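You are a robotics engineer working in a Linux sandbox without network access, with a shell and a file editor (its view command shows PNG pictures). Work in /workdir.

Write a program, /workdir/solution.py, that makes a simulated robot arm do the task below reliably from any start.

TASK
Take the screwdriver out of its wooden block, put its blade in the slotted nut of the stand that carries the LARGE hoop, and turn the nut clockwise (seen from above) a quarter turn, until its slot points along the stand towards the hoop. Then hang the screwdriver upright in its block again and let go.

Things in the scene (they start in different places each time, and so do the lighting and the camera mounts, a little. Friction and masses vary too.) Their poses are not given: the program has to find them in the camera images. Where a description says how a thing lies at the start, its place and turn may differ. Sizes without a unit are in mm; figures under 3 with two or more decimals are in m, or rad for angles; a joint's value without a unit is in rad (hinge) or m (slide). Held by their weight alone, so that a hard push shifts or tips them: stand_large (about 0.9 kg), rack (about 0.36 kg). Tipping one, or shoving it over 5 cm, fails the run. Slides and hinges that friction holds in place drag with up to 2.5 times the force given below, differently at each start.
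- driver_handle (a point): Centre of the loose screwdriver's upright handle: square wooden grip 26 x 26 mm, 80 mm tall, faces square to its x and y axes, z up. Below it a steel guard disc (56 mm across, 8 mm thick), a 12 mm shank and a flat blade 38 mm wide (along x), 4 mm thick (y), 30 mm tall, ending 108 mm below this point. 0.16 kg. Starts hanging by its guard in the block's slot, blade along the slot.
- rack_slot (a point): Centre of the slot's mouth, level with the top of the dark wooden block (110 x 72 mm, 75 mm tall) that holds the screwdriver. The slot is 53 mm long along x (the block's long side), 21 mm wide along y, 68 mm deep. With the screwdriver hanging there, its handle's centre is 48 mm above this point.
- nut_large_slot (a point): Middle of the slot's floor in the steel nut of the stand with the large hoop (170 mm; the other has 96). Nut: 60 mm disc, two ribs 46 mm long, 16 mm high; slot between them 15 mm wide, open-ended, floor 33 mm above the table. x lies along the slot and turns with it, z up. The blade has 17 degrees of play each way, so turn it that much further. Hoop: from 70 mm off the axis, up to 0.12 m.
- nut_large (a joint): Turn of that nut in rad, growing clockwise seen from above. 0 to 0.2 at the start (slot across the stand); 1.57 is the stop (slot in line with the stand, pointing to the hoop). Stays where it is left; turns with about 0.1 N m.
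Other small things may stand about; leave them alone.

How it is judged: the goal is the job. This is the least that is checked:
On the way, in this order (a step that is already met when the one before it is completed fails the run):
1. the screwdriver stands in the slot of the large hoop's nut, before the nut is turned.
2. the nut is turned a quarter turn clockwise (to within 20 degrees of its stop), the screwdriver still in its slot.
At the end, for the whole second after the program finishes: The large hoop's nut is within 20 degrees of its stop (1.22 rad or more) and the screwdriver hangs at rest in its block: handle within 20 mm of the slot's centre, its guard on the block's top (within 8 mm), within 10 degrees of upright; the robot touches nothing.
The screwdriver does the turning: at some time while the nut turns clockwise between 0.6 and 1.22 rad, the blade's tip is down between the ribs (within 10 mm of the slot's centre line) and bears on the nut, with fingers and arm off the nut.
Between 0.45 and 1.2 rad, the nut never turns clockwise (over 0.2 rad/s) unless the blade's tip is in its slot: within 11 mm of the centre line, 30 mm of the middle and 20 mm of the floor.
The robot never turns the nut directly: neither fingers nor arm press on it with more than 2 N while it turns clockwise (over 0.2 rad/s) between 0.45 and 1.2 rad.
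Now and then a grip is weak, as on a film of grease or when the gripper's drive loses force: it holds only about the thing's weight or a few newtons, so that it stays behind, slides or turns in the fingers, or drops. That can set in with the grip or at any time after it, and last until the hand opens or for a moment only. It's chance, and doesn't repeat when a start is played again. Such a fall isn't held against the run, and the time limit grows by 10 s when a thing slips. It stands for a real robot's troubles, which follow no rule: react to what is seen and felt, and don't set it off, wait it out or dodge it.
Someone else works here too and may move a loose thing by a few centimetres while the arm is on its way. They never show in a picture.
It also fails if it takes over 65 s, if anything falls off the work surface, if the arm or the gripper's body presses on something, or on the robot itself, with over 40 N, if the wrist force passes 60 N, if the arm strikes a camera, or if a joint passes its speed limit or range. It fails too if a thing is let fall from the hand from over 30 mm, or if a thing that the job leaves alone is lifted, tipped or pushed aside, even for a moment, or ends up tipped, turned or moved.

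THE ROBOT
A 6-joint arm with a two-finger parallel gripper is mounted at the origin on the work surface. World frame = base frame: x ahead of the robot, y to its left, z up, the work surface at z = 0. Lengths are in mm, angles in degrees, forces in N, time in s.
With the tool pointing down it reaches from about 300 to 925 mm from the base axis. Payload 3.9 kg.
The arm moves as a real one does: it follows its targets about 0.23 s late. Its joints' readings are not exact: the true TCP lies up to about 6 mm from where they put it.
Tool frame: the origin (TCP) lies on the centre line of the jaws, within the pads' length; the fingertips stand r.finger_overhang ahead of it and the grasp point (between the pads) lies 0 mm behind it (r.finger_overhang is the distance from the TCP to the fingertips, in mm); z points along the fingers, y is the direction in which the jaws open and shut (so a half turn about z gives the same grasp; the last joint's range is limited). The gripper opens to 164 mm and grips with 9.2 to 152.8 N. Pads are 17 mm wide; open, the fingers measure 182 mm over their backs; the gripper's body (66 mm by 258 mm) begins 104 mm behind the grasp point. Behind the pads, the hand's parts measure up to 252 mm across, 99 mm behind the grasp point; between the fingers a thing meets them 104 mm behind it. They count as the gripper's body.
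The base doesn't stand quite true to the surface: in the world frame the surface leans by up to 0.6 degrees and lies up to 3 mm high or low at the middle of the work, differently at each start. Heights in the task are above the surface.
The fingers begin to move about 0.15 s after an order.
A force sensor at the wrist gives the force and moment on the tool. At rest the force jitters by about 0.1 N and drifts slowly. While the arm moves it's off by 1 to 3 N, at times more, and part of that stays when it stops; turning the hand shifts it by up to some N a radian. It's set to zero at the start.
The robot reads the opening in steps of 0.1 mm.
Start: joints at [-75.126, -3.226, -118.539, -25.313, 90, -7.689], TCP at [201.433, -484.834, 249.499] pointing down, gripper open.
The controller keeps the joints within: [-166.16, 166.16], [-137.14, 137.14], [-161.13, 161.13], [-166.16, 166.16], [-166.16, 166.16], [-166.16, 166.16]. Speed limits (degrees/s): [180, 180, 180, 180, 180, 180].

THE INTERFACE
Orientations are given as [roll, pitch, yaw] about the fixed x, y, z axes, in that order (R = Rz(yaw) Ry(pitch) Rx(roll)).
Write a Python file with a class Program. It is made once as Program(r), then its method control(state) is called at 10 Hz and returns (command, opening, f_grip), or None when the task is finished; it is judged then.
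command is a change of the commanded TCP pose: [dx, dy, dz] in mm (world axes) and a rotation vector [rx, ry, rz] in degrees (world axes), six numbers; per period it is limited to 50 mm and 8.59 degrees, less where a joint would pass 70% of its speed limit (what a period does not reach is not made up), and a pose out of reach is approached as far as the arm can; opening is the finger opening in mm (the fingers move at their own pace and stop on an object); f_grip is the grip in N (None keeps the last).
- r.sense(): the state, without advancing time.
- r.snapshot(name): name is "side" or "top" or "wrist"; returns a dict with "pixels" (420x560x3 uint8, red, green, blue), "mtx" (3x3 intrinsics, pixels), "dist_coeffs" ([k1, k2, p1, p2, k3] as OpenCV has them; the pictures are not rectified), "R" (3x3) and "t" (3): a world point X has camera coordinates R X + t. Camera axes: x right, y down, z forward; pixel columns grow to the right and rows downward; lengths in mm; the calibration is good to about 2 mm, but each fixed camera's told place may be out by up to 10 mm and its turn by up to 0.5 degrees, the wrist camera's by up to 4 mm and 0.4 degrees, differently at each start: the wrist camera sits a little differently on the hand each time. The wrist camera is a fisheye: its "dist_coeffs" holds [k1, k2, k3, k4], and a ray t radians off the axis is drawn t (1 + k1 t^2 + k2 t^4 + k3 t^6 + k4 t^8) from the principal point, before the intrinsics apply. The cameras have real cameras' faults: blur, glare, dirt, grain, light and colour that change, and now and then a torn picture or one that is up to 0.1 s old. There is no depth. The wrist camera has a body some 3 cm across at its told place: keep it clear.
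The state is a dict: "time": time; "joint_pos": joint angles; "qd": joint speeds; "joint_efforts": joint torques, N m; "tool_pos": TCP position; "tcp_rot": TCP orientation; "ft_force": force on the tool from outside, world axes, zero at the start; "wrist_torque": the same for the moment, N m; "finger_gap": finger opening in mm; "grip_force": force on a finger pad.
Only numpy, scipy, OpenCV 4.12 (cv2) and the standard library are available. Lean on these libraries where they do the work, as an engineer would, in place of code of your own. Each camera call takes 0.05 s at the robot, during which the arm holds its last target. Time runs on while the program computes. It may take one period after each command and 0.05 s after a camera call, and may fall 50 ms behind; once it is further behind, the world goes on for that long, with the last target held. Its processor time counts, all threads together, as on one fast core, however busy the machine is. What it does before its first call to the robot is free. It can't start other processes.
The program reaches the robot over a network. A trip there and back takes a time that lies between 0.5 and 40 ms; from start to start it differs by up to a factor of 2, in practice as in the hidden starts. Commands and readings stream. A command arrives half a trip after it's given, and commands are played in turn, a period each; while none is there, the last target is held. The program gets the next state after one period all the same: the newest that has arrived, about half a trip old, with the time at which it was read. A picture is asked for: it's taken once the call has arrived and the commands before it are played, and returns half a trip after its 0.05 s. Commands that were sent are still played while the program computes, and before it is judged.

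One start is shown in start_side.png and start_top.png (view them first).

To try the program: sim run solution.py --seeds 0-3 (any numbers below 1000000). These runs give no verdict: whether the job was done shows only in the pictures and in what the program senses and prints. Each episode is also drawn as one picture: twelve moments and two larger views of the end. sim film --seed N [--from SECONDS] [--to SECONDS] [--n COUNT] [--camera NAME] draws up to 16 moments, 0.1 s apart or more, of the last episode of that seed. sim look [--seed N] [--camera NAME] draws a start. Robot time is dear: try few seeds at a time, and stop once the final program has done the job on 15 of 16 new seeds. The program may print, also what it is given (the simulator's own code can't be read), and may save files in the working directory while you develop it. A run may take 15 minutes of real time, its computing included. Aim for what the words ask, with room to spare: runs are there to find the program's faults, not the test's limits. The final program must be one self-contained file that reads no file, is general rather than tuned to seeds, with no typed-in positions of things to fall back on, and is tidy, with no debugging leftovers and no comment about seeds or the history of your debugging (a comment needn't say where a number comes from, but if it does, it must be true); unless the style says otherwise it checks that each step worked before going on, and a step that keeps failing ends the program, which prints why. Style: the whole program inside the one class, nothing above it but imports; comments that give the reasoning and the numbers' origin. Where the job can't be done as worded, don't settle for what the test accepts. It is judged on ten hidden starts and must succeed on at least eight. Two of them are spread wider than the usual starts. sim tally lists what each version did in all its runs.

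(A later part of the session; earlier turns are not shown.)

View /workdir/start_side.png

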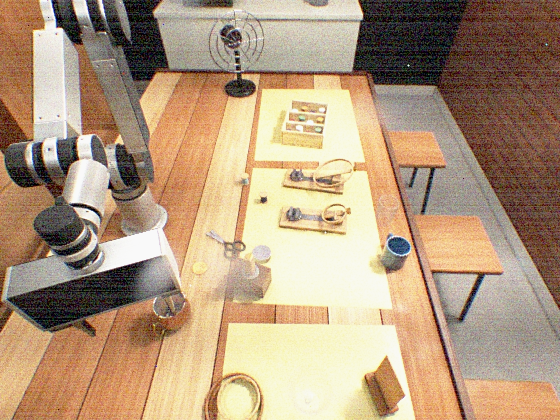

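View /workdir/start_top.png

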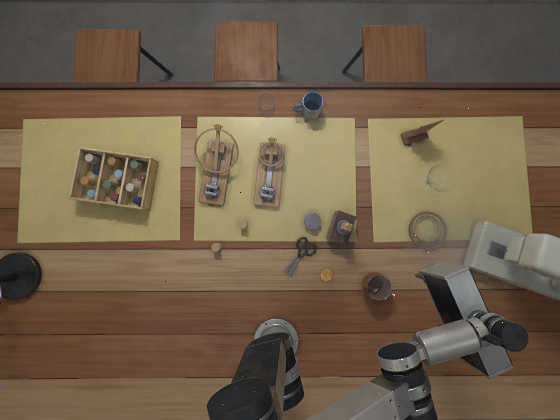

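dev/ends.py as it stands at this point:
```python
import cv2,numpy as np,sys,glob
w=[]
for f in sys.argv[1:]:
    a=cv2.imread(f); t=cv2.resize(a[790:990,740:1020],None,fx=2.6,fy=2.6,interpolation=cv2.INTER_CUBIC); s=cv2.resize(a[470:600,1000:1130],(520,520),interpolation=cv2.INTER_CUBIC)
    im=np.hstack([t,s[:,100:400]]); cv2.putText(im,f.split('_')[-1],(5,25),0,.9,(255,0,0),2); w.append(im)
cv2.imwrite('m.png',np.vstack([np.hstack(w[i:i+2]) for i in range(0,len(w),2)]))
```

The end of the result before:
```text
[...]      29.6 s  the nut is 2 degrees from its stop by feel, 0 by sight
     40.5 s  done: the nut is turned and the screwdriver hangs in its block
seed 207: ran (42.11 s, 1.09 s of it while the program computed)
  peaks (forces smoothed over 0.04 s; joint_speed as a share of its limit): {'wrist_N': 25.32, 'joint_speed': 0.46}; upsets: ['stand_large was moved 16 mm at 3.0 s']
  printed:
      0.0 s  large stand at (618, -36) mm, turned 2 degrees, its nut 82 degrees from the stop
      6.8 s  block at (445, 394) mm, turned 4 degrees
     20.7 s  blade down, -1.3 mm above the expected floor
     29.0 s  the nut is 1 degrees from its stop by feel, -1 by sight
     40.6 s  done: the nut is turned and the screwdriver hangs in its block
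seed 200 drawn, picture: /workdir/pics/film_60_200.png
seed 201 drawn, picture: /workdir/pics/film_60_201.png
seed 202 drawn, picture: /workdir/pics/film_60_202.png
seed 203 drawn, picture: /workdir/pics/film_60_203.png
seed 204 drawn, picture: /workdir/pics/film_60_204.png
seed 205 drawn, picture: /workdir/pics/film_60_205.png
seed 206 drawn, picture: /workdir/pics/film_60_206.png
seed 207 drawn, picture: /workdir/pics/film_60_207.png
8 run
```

```bash
cd /workdir; sim run solution.py --seeds 208-215; python3 dev/ends.py pics/film_60_20?.png; cp m.png m2.png; python3 dev/ends.py $(ls pics/film_*_20[89].png pics/film_*_21?.png); sim tally | tail -12
```

View /workdir/m2.png

View /workdir/m.png

```text
seed 208: ran (41.83 s, 1.32 s of it while the program computed)
  peaks (forces smoothed over 0.04 s; joint_speed as a share of its limit): {'wrist_N': 26.53, 'joint_speed': 0.44}
  printed:
      0.0 s  large stand at (655, -247) mm, turned 0 degrees, its nut 86 degrees from the stop
      7.2 s  block at (676, 245) mm, turned 19 degrees
     20.4 s  blade down, -2.3 mm above the expected floor
     28.7 s  the nut is 1 degrees from its stop by feel, 1 by sight
     40.4 s  done: the nut is turned and the screwdriver hangs in its block
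seed 209: ran (39.3 s, 1.52 s of it while the program computed)
  peaks (forces smoothed over 0.04 s; joint_speed as a share of its limit): {'wrist_N': 18.96, 'joint_speed': 0.54}
  printed:
      0.0 s  large stand at (539, 64) mm, turned -12 degrees, its nut 86 degrees from the stop
      6.9 s  block at (508, 229) mm, turned 21 degrees
     19.1 s  blade down, 0.0 mm above the expected floor
     27.2 s  the nut is 0 degrees from its stop by feel, 0 by sight
     37.8 s  done: the nut is turned and the screwdriver hangs in its block
seed 210: ran (39.23 s, 1.27 s of it while the program computed)
  peaks (forces smoothed over 0.04 s; joint_speed as a share of its limit): {'wrist_N': 19.79, 'joint_speed': 0.46}; upsets: ['stand_large was moved 23 mm at 12.9 s']
  printed:
      0.0 s  large stand at (499, 108) mm, turned -7 degrees, its nut 86 degrees from the stop
      5.5 s  block at (497, -239) mm, turned 15 degrees
     18.1 s  blade down, -2.0 mm above the expected floor
     26.3 s  the nut is 0 degrees from its stop by feel, 1 by sight
     37.8 s  done: the nut is turned and the screwdriver hangs in its block
seed 211: ran (40.75 s, 1.88 s of it while the program computed)
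  peaks (forces smoothed over 0.04 s; joint_speed as a share of its limit): {'wrist_N': 20.41, 'joint_speed': 0.44}; upsets: ['stand_large was moved 22 mm at 14.7 s']
  printed:
      0.0 s  large stand at (396, 245) mm, turned 5 degrees, its nut 81 degrees from the stop
      6.4 s  block at (592, -263) mm, turned -15 degrees
     19.4 s  blade down, 2.2 mm above the expected floor
     27.2 s  the nut is 0 degrees from its stop by feel, 1 by sight
     39.3 s  done: the nut is turned and the screwdriver hangs in its block
seed 212: ran (41.48 s, 1.14 s of it while the program computed)
  peaks (forces smoothed over 0.04 s; joint_speed as a share of its limit): {'wrist_N': 28.6, 'joint_speed': 0.46}
  printed:
      0.0 s  large stand at (566, -294) mm, turned 6 degrees, its nut 82 degrees from the stop
      6.5 s  block at (416, 256) mm, turned 23 degrees
     19.8 s  blade down, 3.4 mm above the expected floor
     27.8 s  the nut is 3 degrees from its stop by feel, 4 by sight
     40.0 s  done: the nut is turned and the screwdriver hangs in its block
seed 213: ran (38.34 s, 1.26 s of it while the program computed)
  peaks (forces smoothed over 0.04 s; joint_speed as a share of its limit): {'wrist_N': 18.43, 'joint_speed': 0.46}
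  printed:
      0.0 s  large stand at (565, 19) mm, turned -2 degrees, its nut 84 degrees from the stop
      5.8 s  block at (572, -215) mm, turned 14 degrees
     17.9 s  blade down, 0.1 mm above the expected floor
     25.8 s  the nut is 1 degrees from its stop by feel, its ribs not visible
     36.9 s  done: the nut is turned and the screwdriver hangs in its block
seed 214: ran (38.94 s, 0.97 s of it while the program computed)
  peaks (forces smoothed over 0.04 s; joint_speed as a share of its limit): {'wrist_N': 26.25, 'joint_speed': 0.52}; upsets: ['stand_large was moved 24 mm at 3.2 s']
  printed:
      0.0 s  large stand at (473, 47) mm, turned 10 degrees, its nut 84 degrees from the stop
      6.2 s  block at (459, 190) mm, turned -13 degrees
     18.9 s  blade down, -1.1 mm above the expected floor
     26.6 s  the nut is 0 degrees from its stop by feel, 1 by sight
     37.5 s  done: the nut is turned and the screwdriver hangs in its block
seed 215: ran (39.61 s, 0.95 s of it while the program computed)
  peaks (forces smoothed over 0.04 s; joint_speed as a share of its limit): {'wrist_N': 20.68, 'joint_speed': 0.46}; upsets: ['stand_large was moved 25 mm at 11.9 s']
  printed:
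      0.0 s  large stand at (584, 162) mm, turned 7 degrees, its nut 86 degrees from the stop
      5.0 s  block at (418, -350) mm, turned -12 degrees
     18.1 s  blade down, -3.2 mm above the expected floor
     26.3 s  the nut is 1 degrees from its stop by feel, 1 by sight
     38.1 s  done: the nut is turned and the screwdriver hangs in its block
seed 208 drawn, picture: /workdir/pics/film_68_208.png
seed 209 drawn, picture: /workdir/pics/film_68_209.png
seed 210 drawn, picture: /workdir/pics/film_68_210.png
seed 211 drawn, picture: /workdir/pics/film_68_211.png
seed 212 drawn, picture: /workdir/pics/film_68_212.png
seed 213 drawn, picture: /workdir/pics/film_68_213.png
seed 214 drawn, picture: /workdir/pics/film_68_214.png
seed 215 drawn, picture: /workdir/pics/film_68_215.png
8 run
version 12, dev/logged.py: 1 runs, on seeds 23; peak wrist force 22 N, highest fall 0 mm, largest shift of a thing to be left alone 0 mm
version 13, dev/logged.py: 1 runs, on seeds 24; peak wrist force 18 N, highest fall 0 mm, largest shift of a thing to be left alone 0 mm
version 14, dev/logged.py: 1 runs, on seeds 24; peak wrist force 19 N, highest fall 1 mm, largest shift of a thing to be left alone 0 mm
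version 15, dev/logged.py: 1 runs, on seeds 21; peak wrist force 60 N, highest fall 1 mm, largest shift of a thing to be left alone 0 mm
version 16, dev/logged.py: 1 runs, on seeds 0; peak wrist force 13 N, highest fall 0 mm, largest shift of a thing to be left alone 0 mm
version 17, dev/logged.py: 1 runs, on seeds 21; peak wrist force 17 N, highest fall 1 mm, largest shift of a thing to be left alone 0 mm
version 18, dev/logged.py: 1 runs, on seeds 25; peak wrist force 11 N, highest fall 0 mm, largest shift of a thing to be left alone 0 mm
version 19, dev/logged.py: 1 runs, on seeds 24; peak wrist force 21 N, highest fall 0 mm, largest shift of a thing to be left alone 0 mm
version 20, dev/logged.py: 1 runs, on seeds 20; peak wrist force 30 N, highest fall 0 mm, largest shift of a thing to be left alone 0 mm
version 21, solution.py: 8 runs, on seeds 100-107; peak wrist force 28 N, highest fall 0 mm, largest shift of a thing to be left alone 0 mm
version 22, dev/logged.py: 1 runs, on seeds 107; peak wrist force 25 N, highest fall 0 mm, largest shift of a thing to be left alone 0 mm
version 23, solution.py as it stands: 16 runs, on seeds 200-215; peak wrist force 29 N, highest fall 0 mm, largest shift of a thing to be left alone 0 mm
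```

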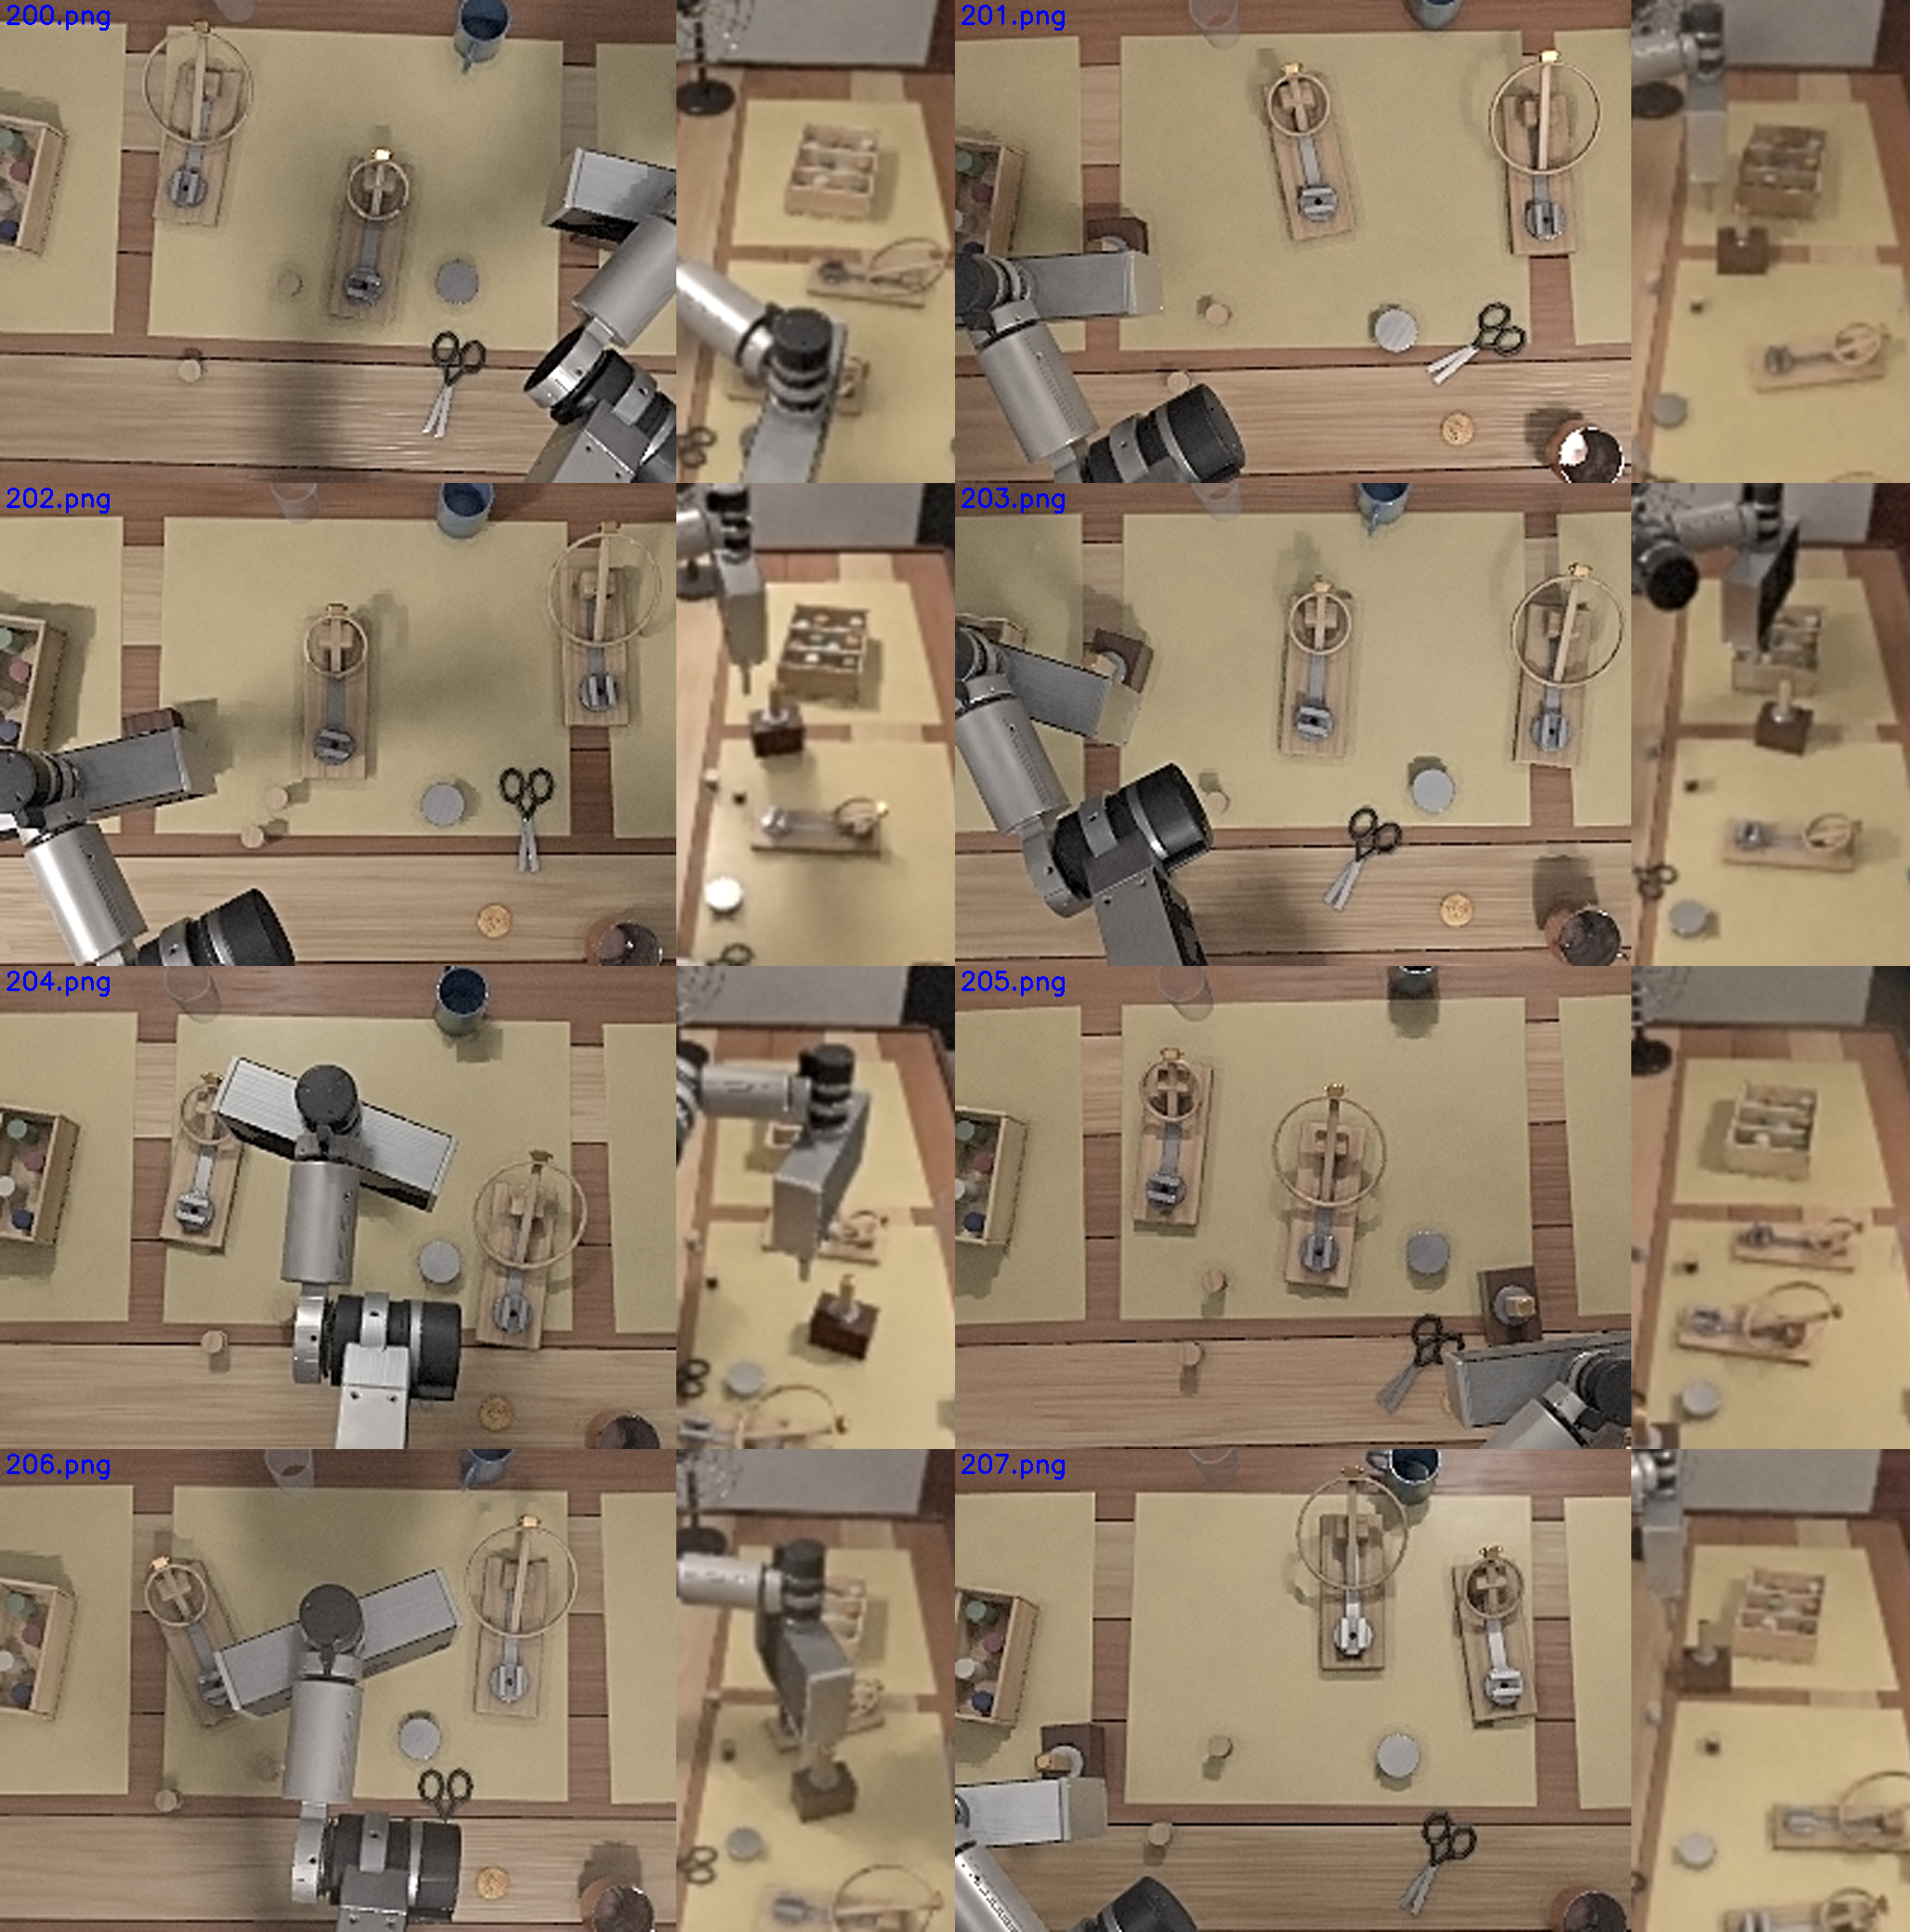

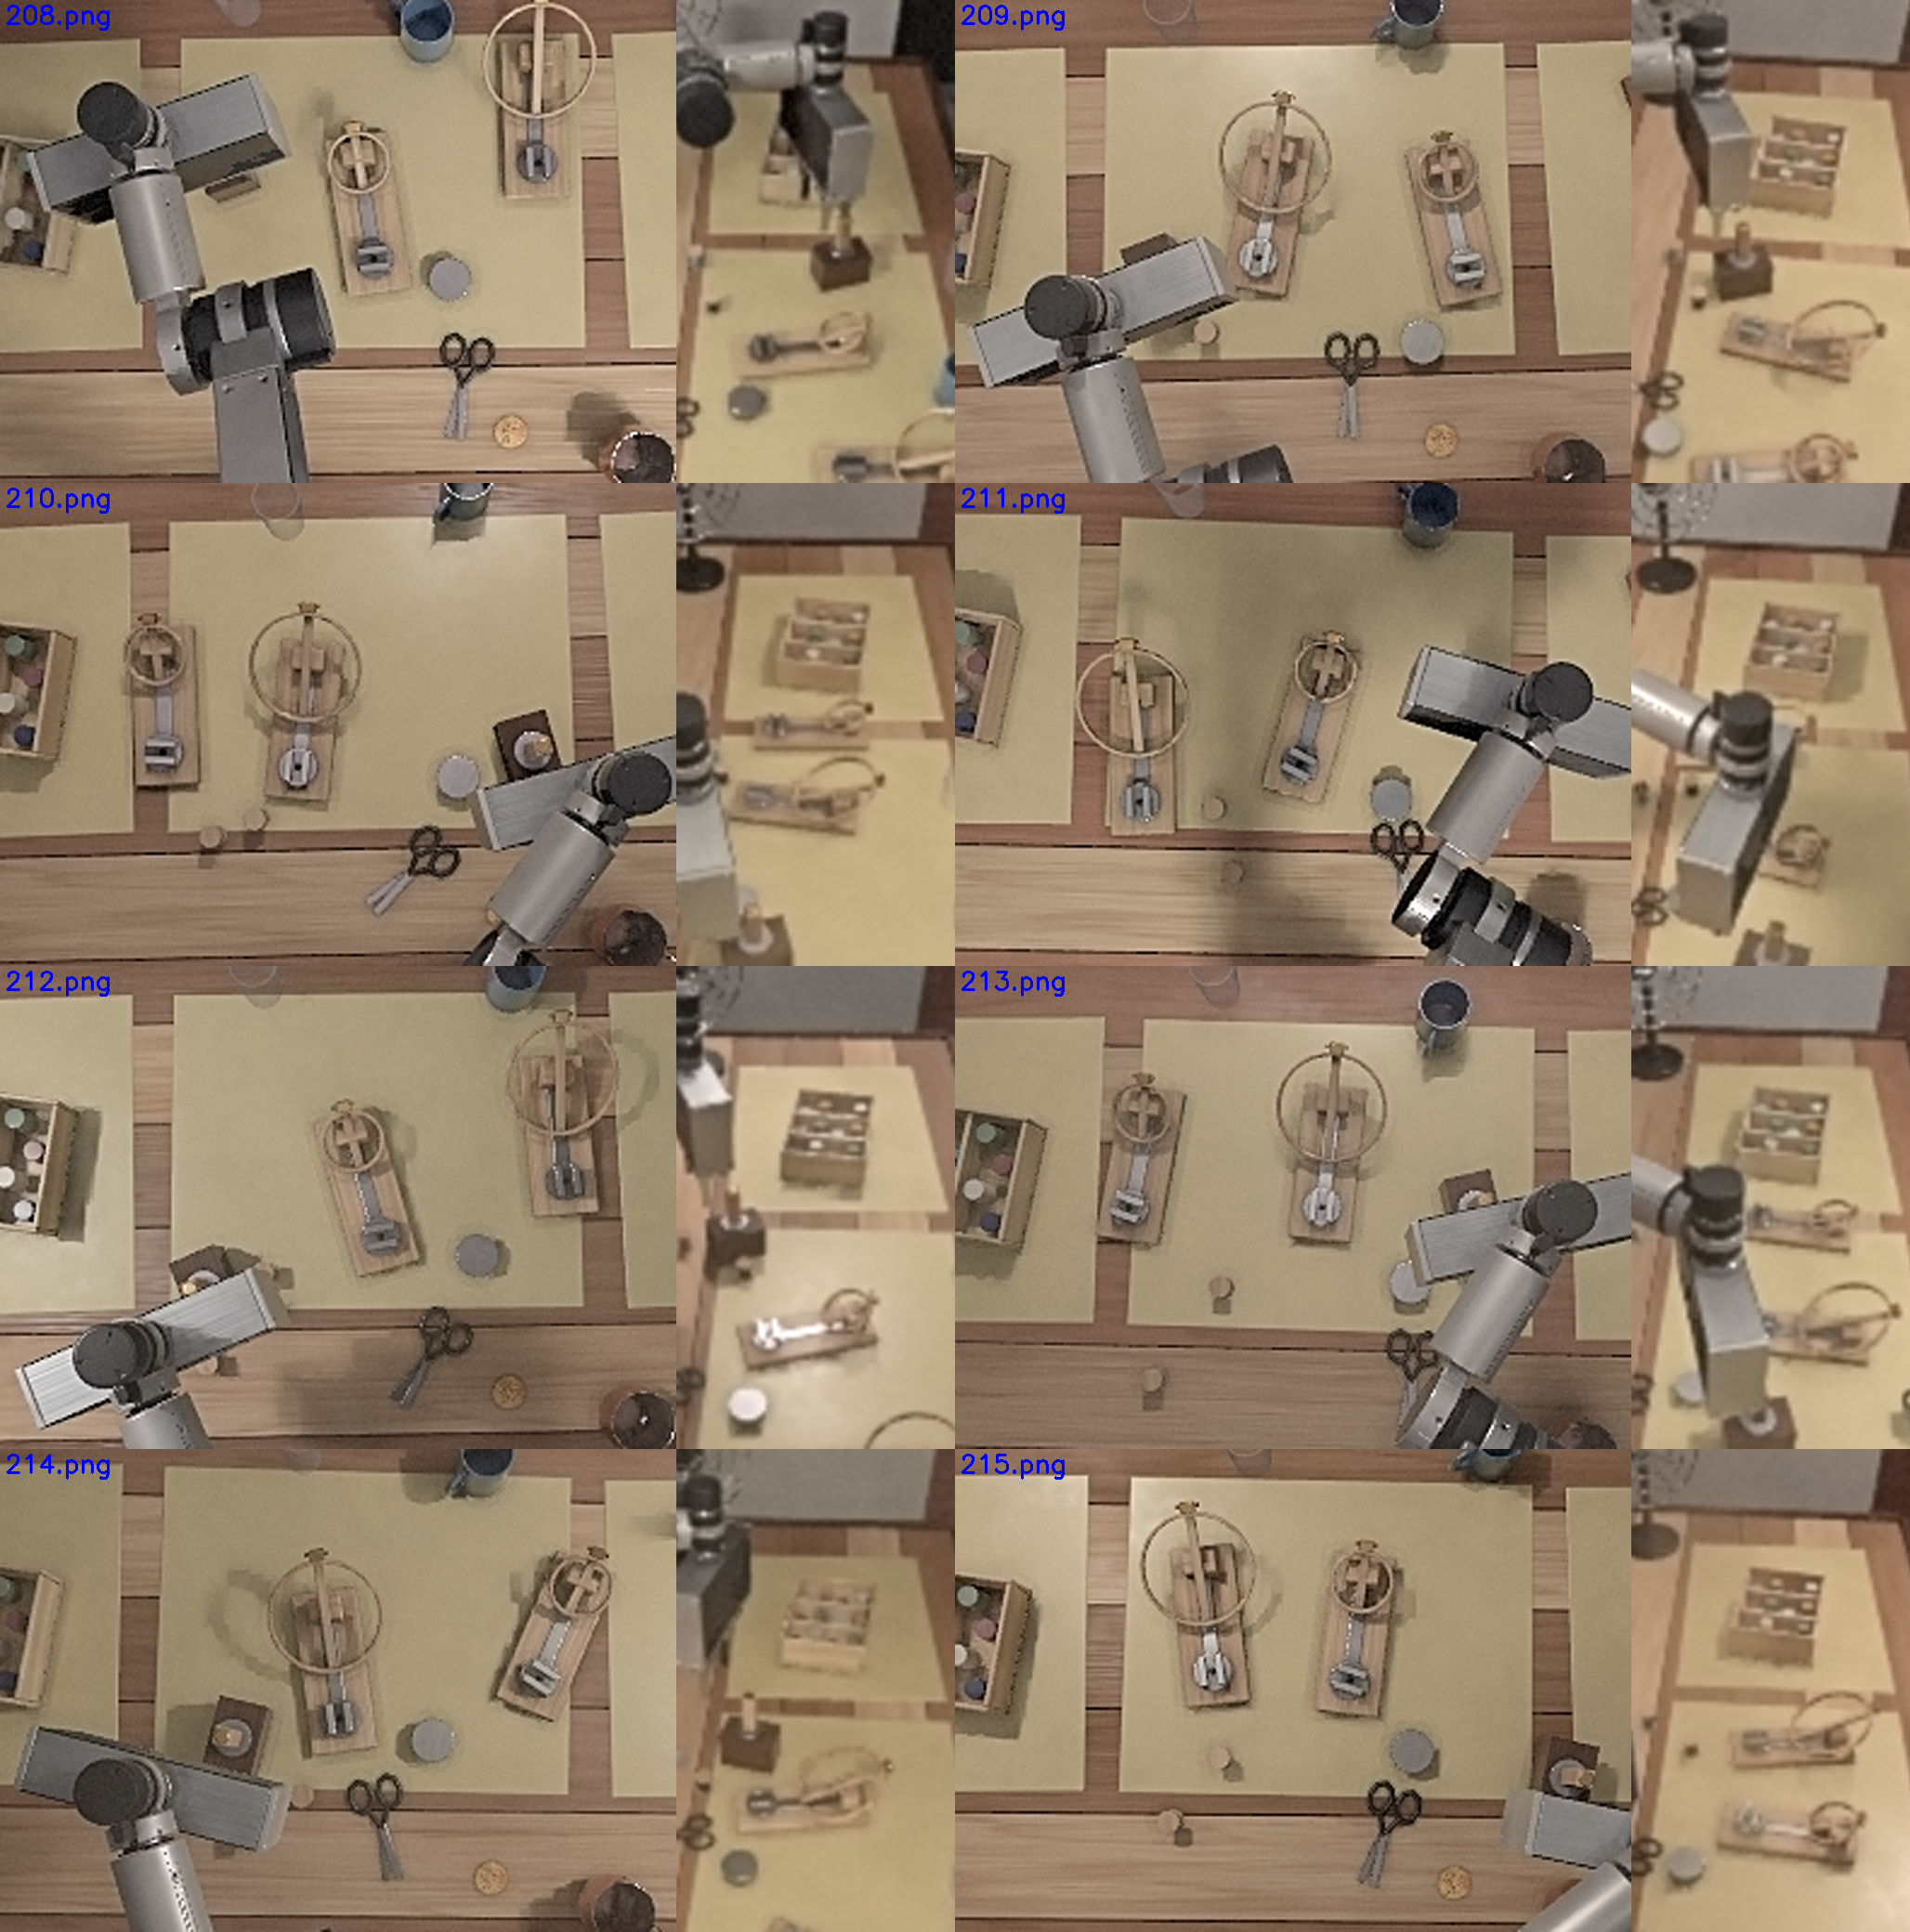

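View /workdir/pics/film_60_200.png

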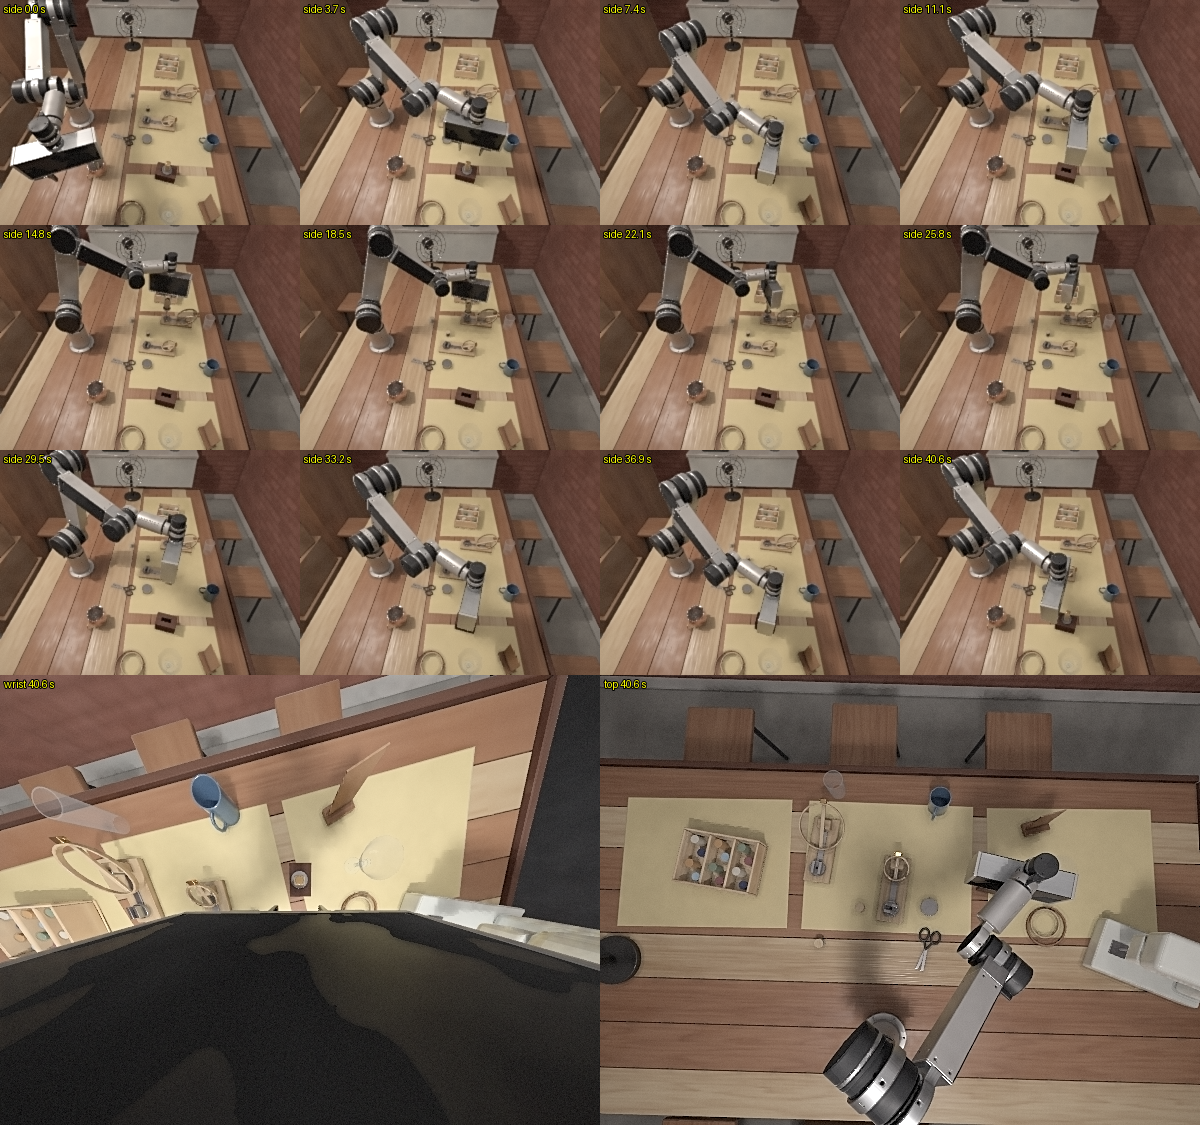

